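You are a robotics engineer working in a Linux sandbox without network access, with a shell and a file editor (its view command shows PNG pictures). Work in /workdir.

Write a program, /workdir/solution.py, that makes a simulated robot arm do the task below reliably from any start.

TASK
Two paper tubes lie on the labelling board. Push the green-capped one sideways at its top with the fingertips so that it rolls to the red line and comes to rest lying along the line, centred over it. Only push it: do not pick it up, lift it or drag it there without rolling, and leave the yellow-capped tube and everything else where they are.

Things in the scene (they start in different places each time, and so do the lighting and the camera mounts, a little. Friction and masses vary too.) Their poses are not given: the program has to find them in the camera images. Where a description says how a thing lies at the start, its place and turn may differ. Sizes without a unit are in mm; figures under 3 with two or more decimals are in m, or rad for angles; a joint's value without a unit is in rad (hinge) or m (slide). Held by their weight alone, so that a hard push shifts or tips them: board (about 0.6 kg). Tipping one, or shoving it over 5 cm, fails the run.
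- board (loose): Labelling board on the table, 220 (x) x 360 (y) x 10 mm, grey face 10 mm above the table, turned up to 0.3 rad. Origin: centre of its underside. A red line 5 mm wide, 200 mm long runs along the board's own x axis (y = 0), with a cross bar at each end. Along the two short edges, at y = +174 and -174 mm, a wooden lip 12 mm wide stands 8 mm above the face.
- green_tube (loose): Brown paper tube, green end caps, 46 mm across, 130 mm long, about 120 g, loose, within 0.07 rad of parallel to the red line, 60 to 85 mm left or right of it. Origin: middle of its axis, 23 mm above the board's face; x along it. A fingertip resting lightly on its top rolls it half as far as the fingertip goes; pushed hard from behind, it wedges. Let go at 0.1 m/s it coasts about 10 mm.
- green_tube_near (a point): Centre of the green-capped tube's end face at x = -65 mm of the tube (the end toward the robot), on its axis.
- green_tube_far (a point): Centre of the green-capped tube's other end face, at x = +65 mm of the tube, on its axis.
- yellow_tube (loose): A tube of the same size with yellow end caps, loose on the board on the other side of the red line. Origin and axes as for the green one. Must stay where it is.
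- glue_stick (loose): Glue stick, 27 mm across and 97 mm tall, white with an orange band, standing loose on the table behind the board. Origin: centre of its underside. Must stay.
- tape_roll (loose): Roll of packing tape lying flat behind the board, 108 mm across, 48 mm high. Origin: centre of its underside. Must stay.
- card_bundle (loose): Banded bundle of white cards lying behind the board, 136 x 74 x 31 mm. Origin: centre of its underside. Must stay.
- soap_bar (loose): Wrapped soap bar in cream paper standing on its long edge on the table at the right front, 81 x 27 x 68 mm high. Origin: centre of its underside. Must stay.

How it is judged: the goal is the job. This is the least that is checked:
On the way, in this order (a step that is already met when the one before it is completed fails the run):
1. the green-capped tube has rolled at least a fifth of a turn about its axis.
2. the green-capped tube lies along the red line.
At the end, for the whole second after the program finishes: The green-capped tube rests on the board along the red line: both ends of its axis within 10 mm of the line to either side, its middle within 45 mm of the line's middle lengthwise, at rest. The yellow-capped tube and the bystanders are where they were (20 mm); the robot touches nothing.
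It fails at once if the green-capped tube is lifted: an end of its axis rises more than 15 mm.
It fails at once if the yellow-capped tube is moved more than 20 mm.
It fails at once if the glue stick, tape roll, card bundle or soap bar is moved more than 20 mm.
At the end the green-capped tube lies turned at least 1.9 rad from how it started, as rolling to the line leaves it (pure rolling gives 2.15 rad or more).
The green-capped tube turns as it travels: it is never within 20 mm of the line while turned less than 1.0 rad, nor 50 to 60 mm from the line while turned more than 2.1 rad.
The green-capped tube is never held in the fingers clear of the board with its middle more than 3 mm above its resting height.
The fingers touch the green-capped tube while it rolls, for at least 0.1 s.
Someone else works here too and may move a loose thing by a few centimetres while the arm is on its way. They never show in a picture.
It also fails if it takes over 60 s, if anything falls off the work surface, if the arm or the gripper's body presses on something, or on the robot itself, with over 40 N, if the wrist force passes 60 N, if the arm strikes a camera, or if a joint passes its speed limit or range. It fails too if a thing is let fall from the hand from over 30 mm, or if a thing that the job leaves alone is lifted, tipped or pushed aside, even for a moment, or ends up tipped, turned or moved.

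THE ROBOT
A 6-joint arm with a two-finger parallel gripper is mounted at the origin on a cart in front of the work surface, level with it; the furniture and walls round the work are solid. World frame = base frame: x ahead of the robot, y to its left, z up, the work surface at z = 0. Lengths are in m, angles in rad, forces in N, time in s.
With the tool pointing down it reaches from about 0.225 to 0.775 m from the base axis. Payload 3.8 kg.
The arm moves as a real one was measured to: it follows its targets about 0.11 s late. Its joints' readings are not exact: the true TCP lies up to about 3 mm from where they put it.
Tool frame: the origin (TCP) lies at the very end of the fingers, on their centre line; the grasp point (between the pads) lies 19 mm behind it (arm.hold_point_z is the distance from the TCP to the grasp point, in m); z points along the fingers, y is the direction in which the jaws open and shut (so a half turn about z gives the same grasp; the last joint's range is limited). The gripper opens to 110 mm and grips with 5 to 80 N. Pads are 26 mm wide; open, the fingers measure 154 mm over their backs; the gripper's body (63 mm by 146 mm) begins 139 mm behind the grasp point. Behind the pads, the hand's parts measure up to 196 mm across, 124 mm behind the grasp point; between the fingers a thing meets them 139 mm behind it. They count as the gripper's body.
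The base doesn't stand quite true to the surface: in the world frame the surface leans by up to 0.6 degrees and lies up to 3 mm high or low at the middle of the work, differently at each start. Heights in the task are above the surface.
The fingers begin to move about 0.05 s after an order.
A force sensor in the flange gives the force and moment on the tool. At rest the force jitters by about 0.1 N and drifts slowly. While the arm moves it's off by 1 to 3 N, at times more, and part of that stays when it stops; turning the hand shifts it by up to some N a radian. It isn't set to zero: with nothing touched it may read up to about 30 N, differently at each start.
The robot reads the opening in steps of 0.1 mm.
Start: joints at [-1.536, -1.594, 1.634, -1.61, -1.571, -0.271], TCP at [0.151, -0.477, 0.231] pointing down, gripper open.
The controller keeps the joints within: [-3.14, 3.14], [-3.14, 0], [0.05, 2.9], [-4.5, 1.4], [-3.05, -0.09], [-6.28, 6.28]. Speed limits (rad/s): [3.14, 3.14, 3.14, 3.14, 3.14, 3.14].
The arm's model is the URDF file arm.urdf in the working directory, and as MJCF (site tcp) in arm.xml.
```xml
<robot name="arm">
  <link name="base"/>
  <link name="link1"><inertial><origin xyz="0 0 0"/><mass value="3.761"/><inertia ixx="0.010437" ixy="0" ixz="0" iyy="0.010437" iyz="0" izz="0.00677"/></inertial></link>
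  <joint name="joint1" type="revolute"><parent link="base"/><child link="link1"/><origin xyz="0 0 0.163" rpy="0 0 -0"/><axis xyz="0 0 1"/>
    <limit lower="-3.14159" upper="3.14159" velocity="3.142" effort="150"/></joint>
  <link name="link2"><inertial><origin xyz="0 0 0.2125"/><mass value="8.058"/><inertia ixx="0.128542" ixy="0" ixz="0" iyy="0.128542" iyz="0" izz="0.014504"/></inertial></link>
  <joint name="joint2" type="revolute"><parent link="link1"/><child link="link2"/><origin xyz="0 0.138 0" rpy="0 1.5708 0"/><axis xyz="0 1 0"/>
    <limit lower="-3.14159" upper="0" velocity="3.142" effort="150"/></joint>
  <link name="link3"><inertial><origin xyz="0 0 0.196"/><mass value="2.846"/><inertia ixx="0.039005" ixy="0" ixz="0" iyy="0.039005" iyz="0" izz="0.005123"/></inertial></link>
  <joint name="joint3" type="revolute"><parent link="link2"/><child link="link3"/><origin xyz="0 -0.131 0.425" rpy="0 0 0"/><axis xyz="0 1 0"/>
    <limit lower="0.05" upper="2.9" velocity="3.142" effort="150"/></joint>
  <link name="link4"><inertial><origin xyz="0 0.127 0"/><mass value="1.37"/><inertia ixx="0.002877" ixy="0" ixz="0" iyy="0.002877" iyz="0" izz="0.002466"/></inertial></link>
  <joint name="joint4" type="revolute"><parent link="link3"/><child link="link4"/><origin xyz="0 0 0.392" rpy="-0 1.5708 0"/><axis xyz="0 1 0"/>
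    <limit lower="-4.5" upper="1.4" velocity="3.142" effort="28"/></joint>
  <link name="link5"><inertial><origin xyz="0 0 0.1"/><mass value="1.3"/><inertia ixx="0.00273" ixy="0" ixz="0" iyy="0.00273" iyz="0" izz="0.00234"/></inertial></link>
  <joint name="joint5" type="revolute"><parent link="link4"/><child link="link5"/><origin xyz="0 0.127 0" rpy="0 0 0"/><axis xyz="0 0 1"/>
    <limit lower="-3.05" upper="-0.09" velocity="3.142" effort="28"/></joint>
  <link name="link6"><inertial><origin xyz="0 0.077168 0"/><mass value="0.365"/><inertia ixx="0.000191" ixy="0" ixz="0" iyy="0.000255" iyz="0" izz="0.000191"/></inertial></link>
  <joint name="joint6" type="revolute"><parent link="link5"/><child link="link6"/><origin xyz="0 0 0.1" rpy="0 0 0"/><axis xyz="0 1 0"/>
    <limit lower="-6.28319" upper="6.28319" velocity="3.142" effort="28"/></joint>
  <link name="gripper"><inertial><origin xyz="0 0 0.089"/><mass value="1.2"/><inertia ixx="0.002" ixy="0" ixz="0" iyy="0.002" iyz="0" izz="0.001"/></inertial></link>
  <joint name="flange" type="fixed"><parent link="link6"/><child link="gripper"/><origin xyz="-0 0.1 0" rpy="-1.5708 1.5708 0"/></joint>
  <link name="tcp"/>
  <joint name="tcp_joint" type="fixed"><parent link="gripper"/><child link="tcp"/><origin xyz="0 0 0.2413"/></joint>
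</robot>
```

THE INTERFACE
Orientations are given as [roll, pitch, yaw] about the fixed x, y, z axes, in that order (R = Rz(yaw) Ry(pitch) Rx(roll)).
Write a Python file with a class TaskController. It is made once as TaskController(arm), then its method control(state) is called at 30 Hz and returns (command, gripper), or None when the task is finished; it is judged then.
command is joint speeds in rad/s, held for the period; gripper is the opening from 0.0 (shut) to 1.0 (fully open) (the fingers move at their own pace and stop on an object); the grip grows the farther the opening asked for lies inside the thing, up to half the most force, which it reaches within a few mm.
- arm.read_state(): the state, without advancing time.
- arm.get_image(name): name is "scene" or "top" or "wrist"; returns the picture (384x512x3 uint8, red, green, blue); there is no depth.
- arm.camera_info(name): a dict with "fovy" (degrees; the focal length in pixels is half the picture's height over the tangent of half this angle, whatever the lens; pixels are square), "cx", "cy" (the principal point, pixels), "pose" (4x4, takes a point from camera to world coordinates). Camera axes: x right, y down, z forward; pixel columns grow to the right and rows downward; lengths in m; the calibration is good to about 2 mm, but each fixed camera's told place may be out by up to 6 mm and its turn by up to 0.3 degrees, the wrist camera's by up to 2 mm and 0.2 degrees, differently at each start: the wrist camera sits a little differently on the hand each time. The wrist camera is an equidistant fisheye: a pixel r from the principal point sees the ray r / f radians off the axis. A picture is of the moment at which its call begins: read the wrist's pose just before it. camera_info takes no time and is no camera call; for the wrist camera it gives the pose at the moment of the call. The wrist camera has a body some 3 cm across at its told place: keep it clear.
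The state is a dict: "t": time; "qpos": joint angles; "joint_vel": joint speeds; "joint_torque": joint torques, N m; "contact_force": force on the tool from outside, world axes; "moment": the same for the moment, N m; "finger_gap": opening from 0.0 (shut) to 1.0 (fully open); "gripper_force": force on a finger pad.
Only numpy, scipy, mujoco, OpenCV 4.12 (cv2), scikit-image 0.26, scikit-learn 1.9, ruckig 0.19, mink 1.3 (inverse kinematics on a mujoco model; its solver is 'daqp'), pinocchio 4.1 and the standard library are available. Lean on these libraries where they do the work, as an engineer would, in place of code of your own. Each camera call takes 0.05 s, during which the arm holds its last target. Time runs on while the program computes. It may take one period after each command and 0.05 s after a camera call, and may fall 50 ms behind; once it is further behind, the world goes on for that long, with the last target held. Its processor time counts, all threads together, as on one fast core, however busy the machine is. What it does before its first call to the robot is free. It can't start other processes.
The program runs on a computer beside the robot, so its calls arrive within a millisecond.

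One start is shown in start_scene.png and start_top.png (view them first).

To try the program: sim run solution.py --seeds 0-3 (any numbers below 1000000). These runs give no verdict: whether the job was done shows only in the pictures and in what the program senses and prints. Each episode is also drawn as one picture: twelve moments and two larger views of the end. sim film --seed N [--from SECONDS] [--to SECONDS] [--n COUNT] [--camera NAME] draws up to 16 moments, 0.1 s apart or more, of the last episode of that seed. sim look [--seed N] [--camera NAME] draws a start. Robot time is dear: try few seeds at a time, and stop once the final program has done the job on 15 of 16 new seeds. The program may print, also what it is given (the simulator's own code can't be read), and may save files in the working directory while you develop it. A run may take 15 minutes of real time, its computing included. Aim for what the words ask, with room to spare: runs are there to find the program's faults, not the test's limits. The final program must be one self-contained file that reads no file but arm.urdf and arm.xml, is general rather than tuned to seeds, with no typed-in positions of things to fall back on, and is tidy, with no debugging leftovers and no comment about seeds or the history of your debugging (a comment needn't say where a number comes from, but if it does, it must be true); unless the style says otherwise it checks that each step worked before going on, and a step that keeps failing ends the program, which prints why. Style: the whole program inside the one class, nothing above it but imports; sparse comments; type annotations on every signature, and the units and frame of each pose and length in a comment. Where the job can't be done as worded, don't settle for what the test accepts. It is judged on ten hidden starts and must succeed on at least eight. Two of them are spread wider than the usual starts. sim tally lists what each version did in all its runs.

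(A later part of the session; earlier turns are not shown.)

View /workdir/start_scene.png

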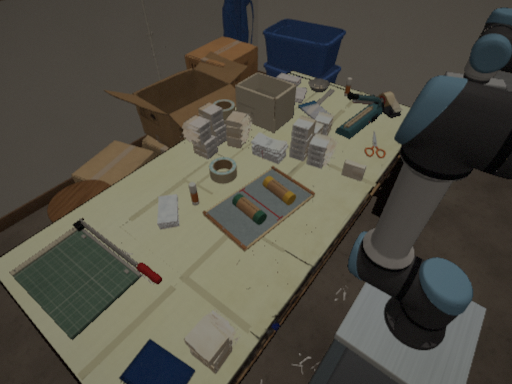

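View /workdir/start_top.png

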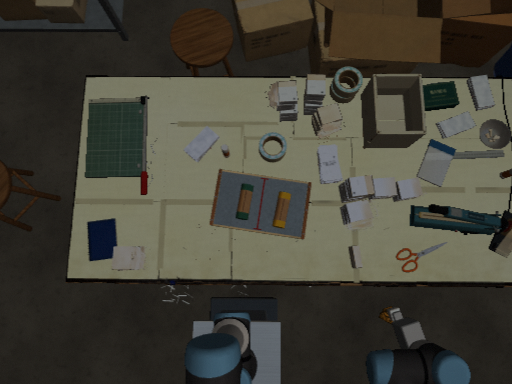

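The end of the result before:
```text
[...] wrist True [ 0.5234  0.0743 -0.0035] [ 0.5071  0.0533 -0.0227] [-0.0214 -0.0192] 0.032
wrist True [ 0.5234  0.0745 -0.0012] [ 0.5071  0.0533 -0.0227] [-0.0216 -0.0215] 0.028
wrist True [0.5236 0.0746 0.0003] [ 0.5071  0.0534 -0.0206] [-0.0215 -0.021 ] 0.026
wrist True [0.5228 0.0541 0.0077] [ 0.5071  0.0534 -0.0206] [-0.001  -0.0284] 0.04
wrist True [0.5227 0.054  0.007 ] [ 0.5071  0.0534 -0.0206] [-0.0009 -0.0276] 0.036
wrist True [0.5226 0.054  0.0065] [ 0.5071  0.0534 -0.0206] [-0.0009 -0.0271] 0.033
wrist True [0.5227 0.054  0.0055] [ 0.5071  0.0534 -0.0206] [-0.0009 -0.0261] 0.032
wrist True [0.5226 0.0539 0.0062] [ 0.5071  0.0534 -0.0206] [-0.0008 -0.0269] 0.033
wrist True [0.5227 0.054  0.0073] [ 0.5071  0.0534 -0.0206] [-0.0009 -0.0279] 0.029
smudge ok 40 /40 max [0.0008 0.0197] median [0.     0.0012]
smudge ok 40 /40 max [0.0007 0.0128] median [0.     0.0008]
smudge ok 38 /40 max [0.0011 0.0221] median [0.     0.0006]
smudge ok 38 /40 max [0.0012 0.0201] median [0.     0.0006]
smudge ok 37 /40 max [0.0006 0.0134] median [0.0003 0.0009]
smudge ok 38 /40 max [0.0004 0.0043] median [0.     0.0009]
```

```bash
cd /workdir; sim run solution.py --seeds 106; sim run solution.py --seeds 200-207
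```

```text
seed 106: ran (24.55 s)
  peaks (forces smoothed over 0.04 s; joint_speed as a share of its limit): {'wrist_N': 5.41, 'joint_speed': 0.42}
  printed:
    Done: the tube's middle is 0.5 mm from the line, its axis 0.004 rad off
seed 106 drawn, picture: /workdir/pics/film_22_106.png
1 run
seed 200: ran (29.03 s)
  peaks (forces smoothed over 0.04 s; joint_speed as a share of its limit): {'wrist_N': 5.02, 'joint_speed': 0.43}
  printed:
    Done: the tube's middle is 0.8 mm from the line, its axis 0.004 rad off
seed 201: ran (29.13 s)
  peaks (forces smoothed over 0.04 s; joint_speed as a share of its limit): {'wrist_N': 4.74, 'joint_speed': 0.4}
  printed:
    Done: the tube's middle is 0.7 mm from the line, its axis 0.000 rad off
seed 202: ran (24.92 s)
  peaks (forces smoothed over 0.04 s; joint_speed as a share of its limit): {'wrist_N': 6.09, 'joint_speed': 0.29}
  printed:
    Done: the tube's middle is 0.6 mm from the line, its axis 0.003 rad off
seed 203: ran (29.4 s)
  peaks (forces smoothed over 0.04 s; joint_speed as a share of its limit): {'wrist_N': 5.61, 'joint_speed': 0.43}
  printed:
    Done: the tube's middle is 0.5 mm from the line, its axis 0.002 rad off
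seed 204: ran (24.18 s)
  peaks (forces smoothed over 0.04 s; joint_speed as a share of its limit): {'wrist_N': 5.67, 'joint_speed': 0.44}
  printed:
    Done: the tube's middle is 0.6 mm from the line, its axis 0.003 rad off
seed 205: ran (24.22 s)
  peaks (forces smoothed over 0.04 s; joint_speed as a share of its limit): {'wrist_N': 5.18, 'joint_speed': 0.45}
  printed:
    Done: the tube's middle is 0.6 mm from the line, its axis 0.000 rad off
seed 206: ran (25.25 s)
  peaks (forces smoothed over 0.04 s; joint_speed as a share of its limit): {'wrist_N': 5.37, 'joint_speed': 0.3}
  printed:
    Done: the tube's middle is 0.2 mm from the line, its axis 0.008 rad off
seed 207: ran (24.32 s)
  peaks (forces smoothed over 0.04 s; joint_speed as a share of its limit): {'wrist_N': 4.74, 'joint_speed': 0.28}
  printed:
    Done: the tube's middle is 0.4 mm from the line, its axis 0.010 rad off
seed 200 drawn, picture: /workdir/pics/film_30_200.png
seed 201 drawn, picture: /workdir/pics/film_30_201.png
seed 202 drawn, picture: /workdir/pics/film_30_202.png
seed 203 drawn, picture: /workdir/pics/film_30_203.png
seed 204 drawn, picture: /workdir/pics/film_30_204.png
seed 205 drawn, picture: /workdir/pics/film_30_205.png
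seed 206 drawn, picture: /workdir/pics/film_30_206.png
seed 207 drawn, picture: /workdir/pics/film_30_207.png
8 run
```

```bash
cd /workdir; sim run solution.py --seeds 208-215 | grep -v drawn; python - <<'E'
import cv2,glob,numpy as np
F=[sorted(glob.glob(f'pics/film_*_{s}.png'))[-1] for s in range(200,216)]
I=[cv2.imread(f) for f in F]
w=[cv2.resize(i[690:990,90:490],(400,300)) for i in I]
cv2.imwrite('/tmp/z.png',np.vstack([np.hstack(w[i:i+4]) for i in range(0,16,4)]))
p=[cv2.resize(np.hstack([i[70:190,80:230],i[520:640,980:1130]]),None,fx=1.4,fy=1.4) for i in I]
cv2.imwrite('/tmp/y.png',np.vstack([np.hstack(p[i:i+4]) for i in range(0,16,4)]))
E
sim tally solution.py | tail -30; cat solution.py
```

View /tmp/z.png

View /tmp/y.png

```text
seed 208: ran (29.67 s)
  peaks (forces smoothed over 0.04 s; joint_speed as a share of its limit): {'wrist_N': 5.36, 'joint_speed': 0.27}
  printed:
    Done: the tube's middle is 0.5 mm from the line, its axis 0.005 rad off
seed 209: ran (28.77 s)
  peaks (forces smoothed over 0.04 s; joint_speed as a share of its limit): {'wrist_N': 5.06, 'joint_speed': 0.29}
  printed:
    Done: the tube's middle is 0.5 mm from the line, its axis 0.006 rad off
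seed 210: ran (29.17 s)
  peaks (forces smoothed over 0.04 s; joint_speed as a share of its limit): {'wrist_N': 4.94, 'joint_speed': 0.32}
  printed:
    Done: the tube's middle is 0.6 mm from the line, its axis 0.002 rad off
seed 211: ran (29.93 s)
  peaks (forces smoothed over 0.04 s; joint_speed as a share of its limit): {'wrist_N': 5.27, 'joint_speed': 0.39}
  printed:
    Done: the tube's middle is 0.7 mm from the line, its axis 0.010 rad off
seed 212: ran (28.63 s)
  peaks (forces smoothed over 0.04 s; joint_speed as a share of its limit): {'wrist_N': 5.6, 'joint_speed': 0.33}
  printed:
    Done: the tube's middle is 0.2 mm from the line, its axis 0.007 rad off
seed 213: ran (29.43 s)
  peaks (forces smoothed over 0.04 s; joint_speed as a share of its limit): {'wrist_N': 5.3, 'joint_speed': 0.42}
  printed:
    Done: the tube's middle is 0.5 mm from the line, its axis 0.000 rad off
seed 214: ran (28.77 s)
  peaks (forces smoothed over 0.04 s; joint_speed as a share of its limit): {'wrist_N': 4.74, 'joint_speed': 0.32}
  printed:
    Done: the tube's middle is 0.4 mm from the line, its axis 0.002 rad off
seed 215: ran (23.68 s)
  peaks (forces smoothed over 0.04 s; joint_speed as a share of its limit): {'wrist_N': 4.94, 'joint_speed': 0.37}
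  printed:
    Done: the tube's middle is 0.5 mm from the line, its axis 0.010 rad off
8 run
version 1, dev/p0.py: 2 runs, on seeds 0-1; peak wrist force 0 N, highest fall 0 mm, largest shift of a thing to be left alone 0 mm
version 2, dev/p1.py: 1 runs, on seeds 0; peak wrist force 4 N, highest fall 0 mm, largest shift of a thing to be left alone 0 mm
version 3, dev/logged.py: 2 runs, on seeds 0-1; peak wrist force 6 N, highest fall 0 mm, largest shift of a thing to be left alone 0 mm
version 4, dev/logged.py: 5 runs, on seeds 2-6; peak wrist force 6 N, highest fall 0 mm, largest shift of a thing to be left alone 0 mm
version 5, dev/faults.py: 2 runs, on seeds 7-8; peak wrist force 6 N, highest fall 0 mm, largest shift of a thing to be left alone 0 mm
version 6, solution.py: 8 runs, on seeds 100-107; peak wrist force 6 N, highest fall 0 mm, largest shift of a thing to be left alone 0 mm
version 7, dev/logged.py: 1 runs, on seeds 106; peak wrist force 5 N, highest fall 0 mm, largest shift of a thing to be left alone 0 mm
version 8, solution.py as it stands: 17 runs, on seeds 106,200-215; peak wrist force 6 N, highest fall 0 mm, largest shift of a thing to be left alone 0 mm
import itertools
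from typing import Any, Generator, Optional

import cv2
import mink
import mujoco
import numpy as np
import ruckig
from scipy.optimize import least_squares
from scipy.spatial.transform import Rotation
from skimage.measure import LineModelND, ransac


class TaskController:
    """Rolls the green-capped tube onto the red line with light fingertip strokes on its top.

    Lengths are in m, angles in rad, forces in N, times in s; poses are in the world frame.
    A hand pose is [x, y, z, heading]: the TCP, fingers down, and the heading of the tool's x axis.
    A flat pose (tube, line) is [x, y, heading]: the middle, and the heading of the long axis.
    """

    Steps = Generator[None, None, Any]

    class Failure(Exception):
        pass

    DT = 1 / 30  # s
    TIME_LIMIT = 50.0  # s, no stroke begins later
    TRIES = 3

    RADIUS = 0.023  # m, tube
    LENGTH = 0.130  # m, tube
    LINE_LENGTH = 0.200  # m
    FACE_Z = 0.010  # m, board's face above the surface

    JAWS = 0.85  # share of the full opening: one fingertip near each end of the tube
    STROKE = 0.022  # m of tube travel that keeps its top under the flat of the fingertips
    STROKE_TURN = 0.04  # rad of steering in one stroke
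    CLEARANCE = 0.020  # m, TCP above the tube's top between strokes
    # TCP for wrist pictures (m): along the tube, behind its axis, above its top.
    VIEWS = ((0.0, 0.034, CLEARANCE), (0.035, 0.065, 0.06), (-0.035, 0.065, 0.06), (0.0, -0.02, 0.14))
    HEIGHT_DOUBT = 0.010  # m, of the tube's top until it has been touched
    TOUCHED_DOUBT = 0.003  # m, and afterwards

    TOUCH_FORCE = 2.0  # N
    PRESS_FORCE = 4.0  # N
    MAX_FORCE = 15.0  # N
    YIELD_RATE = 0.0005  # m/s per N of force error
    TOUCH_SPEED = 0.007  # m/s, downward

    CENTRE_TOLERANCE = 0.0015  # m, tube's middle across the line
    END_TOLERANCE = 0.004  # m, tube's ends across the line

    # Limits on [x, y, z, heading]: speed (m/s, rad/s), acceleration, jerk.
    TRAVEL = ([0.35, 0.35, 0.25, 1.5], [0.8, 0.8, 0.8, 3.0], [4.0, 4.0, 4.0, 15.0])
    NEAR = ([0.12, 0.12, 0.10, 0.6], [0.6, 0.6, 0.6, 2.0], [5.0, 5.0, 5.0, 15.0])
    ROLL = ([0.03, 0.03, 0.03, 0.1], [0.1, 0.1, 0.1, 0.4], [1.0, 1.0, 1.0, 4.0])

    def __init__(self, arm: Any) -> None:
        self.arm = arm
        self.config = mink.Configuration(mujoco.MjModel.from_xml_path("arm.xml"))
        self.task = mink.FrameTask("tcp", "site", position_cost=1.0, orientation_cost=1.0)
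        self.state = arm.read_state()
        self.config.update(np.array(self.state["qpos"]))
        tcp = self.config.get_transform_frame_to_world("tcp", "site").as_matrix()
        self.hand = np.append(tcp[:3, 3], np.arctan2(tcp[1, 0], tcp[0, 0]))  # commanded hand pose
        self.forget_height()
        self.tube: Optional[np.ndarray] = None  # flat pose
        self.line: Optional[np.ndarray] = None  # flat pose
        self.view = 0  # index in VIEWS
        self.steps = self.job()

    def control(self, state: dict) -> Optional[tuple[np.ndarray, float]]:
        self.state = state
        try:
            next(self.steps)
        except StopIteration:
            return None
        except self.Failure as failure:
            print(f"Stopped: {failure}")
            return None
        return self.joint_speeds(), self.JAWS

    # ---- The job ----

    def job(self) -> Steps:
        yield from self.find_from_above()
        yield from self.survey()
        stalls = 0
        while True:
            before = self.errors()
            if self.is_placed():
                yield from self.wait(0.5)
                yield from self.look()
                if self.is_placed():
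                    break
                continue
            if self.state["t"] > self.TIME_LIMIT:
                yield from self.withdraw()
                raise self.Failure(f"out of time; {self.summary()}")
            rolled = yield from self.stroke(*self.plan_stroke())
            yield from self.look()
            change = np.abs(self.errors() - before) * [1.0, self.LENGTH / 2]
            stalls = 0 if rolled and change.max() > 0.0005 else stalls + 1
            if stalls >= self.TRIES:
                yield from self.withdraw()
                raise self.Failure(f"the strokes do not roll the tube; {self.summary()}")
        yield from self.withdraw()
        print(f"Done: {self.summary()}")

    def errors(self) -> np.ndarray:
        """The travel (m, to the tube's left) and the turn (rad) that put the tube on the line."""
        across = (self.line[:2] - self.tube[:2]) @ self.left(self.line[2])
        return np.array([across, self.line[2] - self.tube[2]])

    def is_placed(self) -> bool:
        across, turn = np.abs(self.errors())
        return across < self.CENTRE_TOLERANCE and across + turn * self.LENGTH / 2 < self.END_TOLERANCE

    def summary(self) -> str:
        across, turn = np.abs(self.errors())
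        return f"the tube's middle is {across * 1000:.1f} mm from the line, its axis {turn:.3f} rad off"

    def plan_stroke(self) -> tuple[float, float]:
        """Travel (m, to the tube's left) and turn (rad) of the next stroke."""
        across, turn = self.errors()
        strokes = max(1, np.ceil(abs(across) / self.STROKE))
        return across / strokes, float(np.clip(turn, -self.STROKE_TURN, self.STROKE_TURN))

    def stroke(self, travel: float, turn: float) -> Steps:
        """Rolls the tube by travel (m, to its left) and turn (rad); returns whether contact held."""
        shift = travel * self.left(self.tube[2])  # m, world xy
        heading = self.heading_across(self.tube[2])
        # The fingertips go twice as far as the tube: from half its travel behind its axis to half ahead.
        start = self.tube[:2] - shift / 2
        yield from self.move([*start, self.top_z + self.top_doubt, heading], self.NEAR)
        yield from self.wait(0.2)
        zero = yield from self.mean_force(0.2)
        rolled = yield from self.touch(zero)
        if rolled:
            rolled = yield from self.roll([*(start + 2 * shift), self.hand[2], heading + turn], zero)
        if rolled:
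            self.tube += [*shift, turn]
        else:
            self.forget_height()
        yield from self.move([*self.hand[:2], self.top_z + self.CLEARANCE, self.hand[3]], self.NEAR)
        return rolled

    def touch(self, zero: np.ndarray) -> Steps:
        """Lowers the fingertips on to the tube; zero is the free force reading (N, world axes)."""
        floor = self.top_z - self.top_doubt - 0.002  # m, world z
        felt = 0
        while felt < 2 and self.hand[2] > floor:
            felt = felt + 1 if self.force(zero)[2] > self.TOUCH_FORCE else 0
            if not felt:
                self.hand[2] -= self.TOUCH_SPEED * self.DT
            yield
        steady = 0
        for _ in range(round(2.0 / self.DT)):
            if self.hand[2] <= floor or np.linalg.norm(self.force(zero)) > self.MAX_FORCE:
                break
            steady = steady + 1 if abs(self.force(zero)[2] - self.PRESS_FORCE) < 1.5 else 0
            if steady >= 5:
                self.top_z, self.top_doubt = self.hand[2] + 0.001, self.TOUCHED_DOUBT
                return True
            self.hand[2] += self.give_way(zero)
            yield
        return False

    def forget_height(self) -> None:
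        self.top_z = self.FACE_Z + 2 * self.RADIUS  # m, world z of the tube's top
        self.top_doubt = self.HEIGHT_DOUBT  # m

    def roll(self, goal: list[float], zero: np.ndarray) -> Steps:
        """Draws the fingertips level to the hand pose goal under a light, steady press."""
        path = self.path(goal, self.ROLL)
        for pose in path + [path[-1]] * 5:
            z = self.hand[2] + self.give_way(zero)  # m, world z
            if np.linalg.norm(self.force(zero)) > self.MAX_FORCE or z < goal[2] - 0.003:
                return False
            self.hand = np.array([pose[0], pose[1], z, pose[3]])
            yield
        return True

    def withdraw(self) -> Steps:
        yield from self.move([*self.hand[:2], self.top_z + 0.08, self.hand[3]], self.TRAVEL)
        yield from self.wait(0.3)

    # ---- Looking ----

    def find_from_above(self) -> Steps:
        for camera in ("top", "scene") * self.TRIES:
            if self.observe(camera):
                return
            yield from self.wait(0.2)
        raise self.Failure("the fixed cameras do not show the green-capped tube beside the red line")

    def survey(self) -> Steps:
        """Brings the hand over the tube, the wrist camera on the side of the line, and looks."""
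        heading = self.tube[2] - np.sign(self.errors()[0]) * np.pi / 2
        heading = self.hand[3] + self.wrap(heading - self.hand[3], 2 * np.pi)
        yield from self.move([*self.tube[:2], self.hand[2], heading], self.TRAVEL)
        yield from self.wait(0.25)
        self.observe("wrist")
        yield from self.look()

    def look(self) -> Steps:
        """Measures tube and line with the wrist camera, changing the view if they do not show well."""
        for _ in range(len(self.VIEWS) + 1):
            along, behind, above = self.VIEWS[self.view]
            heading = self.heading_across(self.tube[2])
            expected = self.tube[:2].copy()  # m, world xy
            place = expected + along * self.left(heading) + behind * self.ahead(heading)  # m, world xy
            goal = [*place, self.top_z + above, heading]
            far = max(self.hand[2], goal[2]) > self.top_z + 2 * self.CLEARANCE
            yield from self.move(goal, self.TRAVEL if far else self.NEAR)
            yield from self.wait(0.25)
            if not self.observe("wrist"):
                self.view = (self.view + 1) % len(self.VIEWS)
            elif np.linalg.norm(self.tube[:2] - expected) < 0.008:
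                return
            else:
                # The tube is not where it should be, so the last touch may have missed its top.
                self.forget_height()
        raise self.Failure("the wrist camera gives no steady view of the tube and the line")

    def observe(self, camera: str) -> bool:
        """Updates tube and line from one picture; returns whether it showed both."""
        info = dict(self.arm.camera_info(camera), fisheye=camera == "wrist")
        image = self.arm.get_image(camera)
        for tube in self.find_tubes(image, info):
            line = self.find_line(image, info, tube)
            if line is not None:
                self.tube, self.line = tube, line
                return True
        return False

    def find_tubes(self, image: np.ndarray, info: dict) -> list[np.ndarray]:
        """Flat poses of the pairs of green caps that fit the tube's outline, best first."""
        smooth = cv2.GaussianBlur(image, (3, 3), 0.6)
        green_hue = cv2.inRange(cv2.cvtColor(smooth, cv2.COLOR_RGB2HSV), (42, 0, 10), (95, 255, 255)) > 0
        red, green, blue = cv2.split(smooth.astype(np.float32))
        paleness = (red + blue) / (2 * green + 1e-6)
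        axis_z = self.top_z - self.RADIUS  # m, world z
        fits = []
        # Glare and smears on the lens wash the caps out, so several thresholds compete.
        for threshold in (0.74, 0.83, 0.89, 0.94):
            caps = self.find_caps(green_hue & (paleness < threshold), info, axis_z)
            for a, b in itertools.combinations(caps, 2):
                if 0.085 < np.linalg.norm(a.mean(0) - b.mean(0)) < 0.140:
                    fits.append(self.fit_tube(a, b, info["pose"][:3, 3], axis_z))
        pixel = (info["pose"][2, 3] - axis_z) / self.focal_length(info)  # m per pixel
        order = np.argsort([misfit for _, misfit in fits])
        return [fits[i][0] for i in order if fits[i][1] < 0.0004 + 0.7 * pixel]

    def find_caps(self, mask: np.ndarray, info: dict, z: float) -> list[np.ndarray]:
        """Outlines (m, world xy, on the plane at z) of the cap-sized blobs within reach."""
        caps = []
        for contour in cv2.findContours(mask.astype(np.uint8), cv2.RETR_EXTERNAL, cv2.CHAIN_APPROX_NONE)[0]:
            if cv2.contourArea(contour) > 15:
                outline = self.on_plane(contour[:, 0], info, z)
                area = cv2.contourArea(outline.astype(np.float32))  # m^2
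                if 4e-4 < area < 4e-3 and np.linalg.norm(outline.mean(0)) < 0.85:
                    caps.append(outline)
        return caps

    def fit_tube(self, a: np.ndarray, b: np.ndarray, eye: np.ndarray, z: float) -> tuple[np.ndarray, float]:
        """Flat pose and misfit (m) of a cylinder whose outline matches the caps' convex hull.

        a and b (m, world xy) are the caps' outlines as cast from eye (m, world) on the plane at z (m).
        """
        angles = np.linspace(0, 2 * np.pi, 48, endpoint=False)
        circle = np.array([np.cos(angles), np.sin(angles)])
        extent = (np.vstack([a, b]) @ circle).max(0)

        def residuals(p: np.ndarray) -> np.ndarray:
            # p is the flat pose and the margin (m) that thresholding adds to the outline.
            ring = p[:2] + np.outer(self.RADIUS * circle[0], self.left(p[2]))
            half = self.LENGTH / 2 * self.ahead(p[2])
            scale = (eye[2] - z) / (eye[2] - z - self.RADIUS * circle[1])
            rims = eye[:2] + (np.array([ring - half, ring + half]) - eye[:2]) * scale[:, None]
            return (rims.reshape(-1, 2) @ circle).max(0) + p[3] - extent

        dx, dy = a.mean(0) - b.mean(0)
        guess = [*(a.mean(0) + b.mean(0)) / 2, self.wrap(np.arctan2(dy, dx), np.pi), 0.0]
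        fit = least_squares(residuals, guess, loss="soft_l1", f_scale=0.001, x_scale="jac", max_nfev=15)
        return fit.x[:3], float(np.sqrt(np.mean(fit.fun**2)) + max(0.0, abs(fit.x[3]) - 0.004))

    def find_line(self, image: np.ndarray, info: dict, tube: np.ndarray) -> Optional[np.ndarray]:
        """Flat pose of the red line near the flat pose tube."""
        hue, saturation, value = cv2.split(cv2.cvtColor(image, cv2.COLOR_RGB2HSV))
        mask = ((hue < 7) | (hue > 165)) & (saturation > 70) & (value > 35)
        points = self.on_plane(np.argwhere(mask)[:, ::-1], info, self.top_z - 2 * self.RADIUS)  # m, world xy
        along, across = np.abs(self.in_frame(points, tube))
        # Beside the tube only part of the line's width shows, which would bias the fit.
        beside = (along < self.LENGTH / 2 + 0.01) & (across < self.RADIUS + 0.008)
        points = points[(along < 0.17) & (across < 0.16) & ~beside]
        if len(points) < 20:
            return None
        line = self.fit_line(points)
        if line is not None and abs(line[2] - tube[2]) < 0.6:
            return line
        if self.line is not None:
            # With one end hidden, the known line stands if the rest of it is still in its place.
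            along, across = self.in_frame(points, self.line)
            stem = across[(np.abs(along) < self.LINE_LENGTH / 2 - 0.005) & (np.abs(across) < 0.02)]
            if len(stem) > 10 and abs(np.median(stem)) < 0.002:
                return self.line
        return None

    def fit_line(self, points: np.ndarray) -> Optional[np.ndarray]:
        """Flat pose of the line through red points (m, world xy), if both its ends show."""
        _, stem = ransac(points, LineModelND, 2, 0.004, max_trials=40, rng=0)
        if stem is None:
            return None
        for _ in range(3):
            dx, dy, x, y = cv2.fitLine(points[stem].astype(np.float32), cv2.DIST_L2, 0, 0.01, 0.01).ravel()
            line = np.array([x, y, self.wrap(np.arctan2(dy, dx), np.pi)], dtype=float)
            along, across = self.in_frame(points, line)
            low, high = np.percentile(along[np.abs(across) < 0.005], [1, 99])
            line[:2] += (low + high) / 2 * self.ahead(line[2])
            along -= (low + high) / 2
            # The cross bars are left out of the stem.
            stem = (np.abs(across) < 0.005) & (np.abs(along) < self.LINE_LENGTH / 2 - 0.007)
            ends = min(np.sum(stem & (along > 0.05)), np.sum(stem & (along < -0.05)))
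            if ends < 5 or abs(high - low - self.LINE_LENGTH) > 0.025:
                return None
        return line

    def on_plane(self, pixels: np.ndarray, info: dict, z: float) -> np.ndarray:
        """World xy (m) at which the rays of pixels (column, row) meet the level plane at z (m)."""
        rays = (pixels - [info["cx"], info["cy"]]) / self.focal_length(info)
        if info["fisheye"]:
            angle = np.linalg.norm(rays, axis=1, keepdims=True) + 1e-9
            rays = rays * np.tan(angle) / angle
        rays = np.c_[rays, np.ones(len(rays))] @ info["pose"][:3, :3].T
        eye = info["pose"][:3, 3]
        return eye[:2] + rays[:, :2] * (z - eye[2]) / np.minimum(rays[:, 2:], -1e-3)

    @staticmethod
    def focal_length(info: dict) -> float:
        return 192 / np.tan(np.radians(info["fovy"]) / 2)  # pixels

    # ---- Moving and feeling ----

    def joint_speeds(self) -> np.ndarray:
        """Joint speeds (rad/s) that bring the joint targets to the commanded hand pose in one period."""
        rotation = Rotation.from_euler("xyz", [np.pi, 0.0, self.hand[3]]).as_matrix()
        self.task.set_target(mink.SE3.from_rotation_and_translation(mink.SO3.from_matrix(rotation), self.hand[:3]))
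        before = self.config.q
        for _ in range(2):
            speeds = mink.solve_ik(self.config, [self.task], self.DT, "daqp", damping=1e-6)
            self.config.integrate_inplace(speeds, self.DT)
        return (self.config.q - before) / self.DT

    def path(self, goal: list[float], limits: tuple) -> list[np.ndarray]:
        """Hand poses, one per period, along a straight line to the hand pose goal."""
        request = ruckig.InputParameter(4)
        request.current_position, request.target_position = list(self.hand), list(goal)
        request.max_velocity, request.max_acceleration, request.max_jerk = limits
        request.synchronization = ruckig.Synchronization.Phase
        trajectory = ruckig.Trajectory(4)
        ruckig.Ruckig(4).calculate(request, trajectory)
        times = np.linspace(0, trajectory.duration, int(trajectory.duration / self.DT) + 2)
        return [np.array(trajectory.at_time(t)[0]) for t in times[1:]]

    def move(self, goal: list[float], limits: tuple) -> Steps:
        for pose in self.path(goal, limits):
            self.hand = pose
            yield

    def wait(self, duration: float) -> Steps:
        for _ in range(round(duration / self.DT)):
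            yield

    def mean_force(self, duration: float) -> Steps:
        readings = []
        for _ in self.wait(duration):
            readings.append(self.state["contact_force"])
            yield
        return np.mean(readings, axis=0)

    def force(self, zero: np.ndarray) -> np.ndarray:
        return self.state["contact_force"] - zero  # N, world axes

    def give_way(self, zero: np.ndarray) -> float:
        """The rise (m) in this period that steers the press towards PRESS_FORCE."""
        return (self.force(zero)[2] - self.PRESS_FORCE) * self.YIELD_RATE * self.DT

    # ---- Plane geometry ----

    def heading_across(self, axis: float) -> float:
        """The hand heading (rad) nearest the present one that spreads the jaws along axis (rad)."""
        return self.hand[3] + self.wrap(axis + np.pi / 2 - self.hand[3], np.pi)

    def in_frame(self, points: np.ndarray, pose: np.ndarray) -> np.ndarray:
        """Rows along and across (m) of points (m, world xy) in the frame of a flat pose."""
        return np.array([self.ahead(pose[2]), self.left(pose[2])]) @ (points - pose[:2]).T

    @staticmethod
    def ahead(heading: float) -> np.ndarray:
        return np.array([np.cos(heading), np.sin(heading)])

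    @staticmethod
    def left(heading: float) -> np.ndarray:
        return np.array([-np.sin(heading), np.cos(heading)])

    @staticmethod
    def wrap(angle: float, period: float) -> float:
        return (angle + period / 2) % period - period / 2
```

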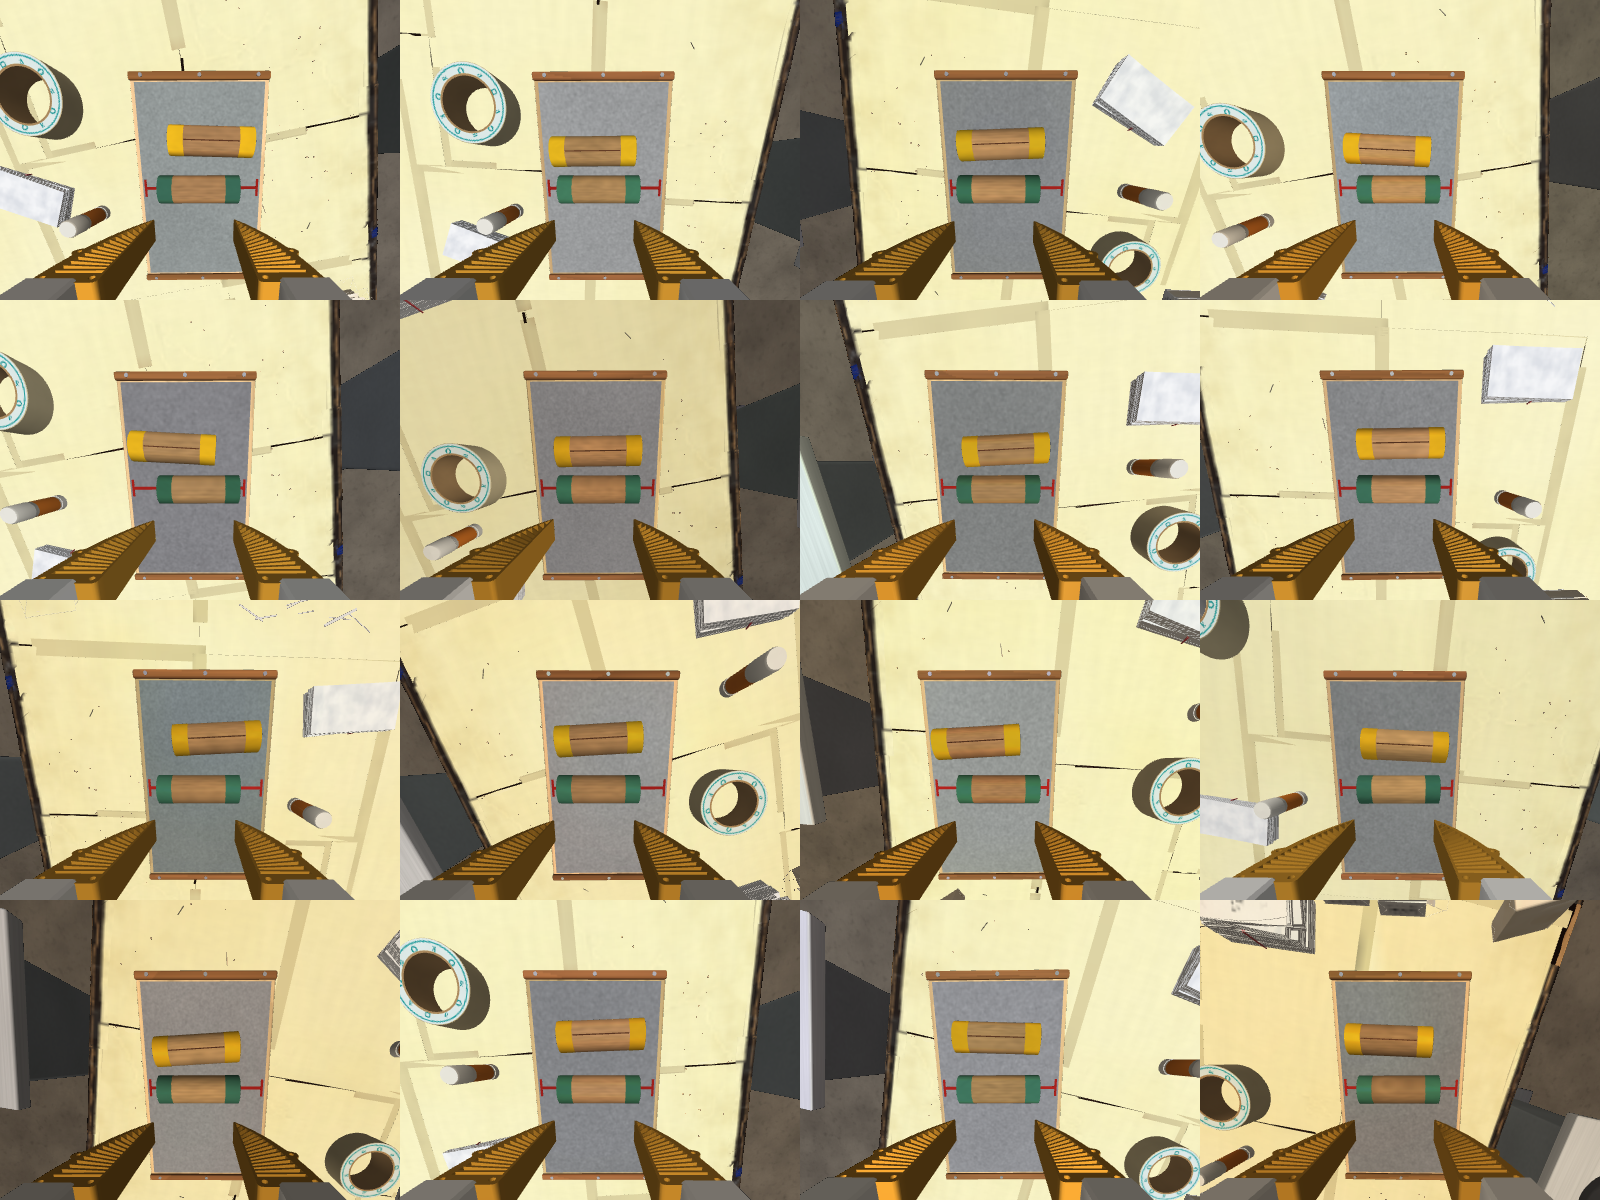

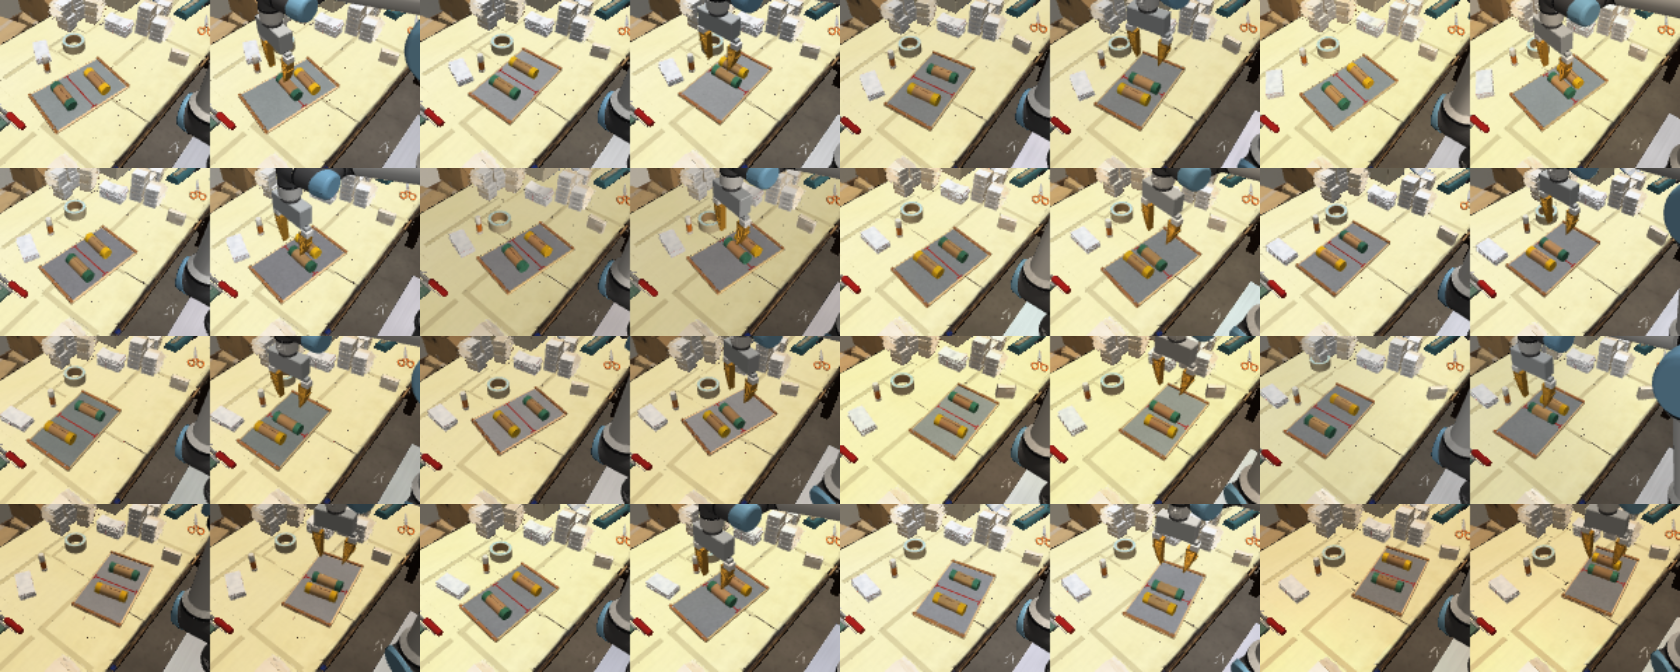

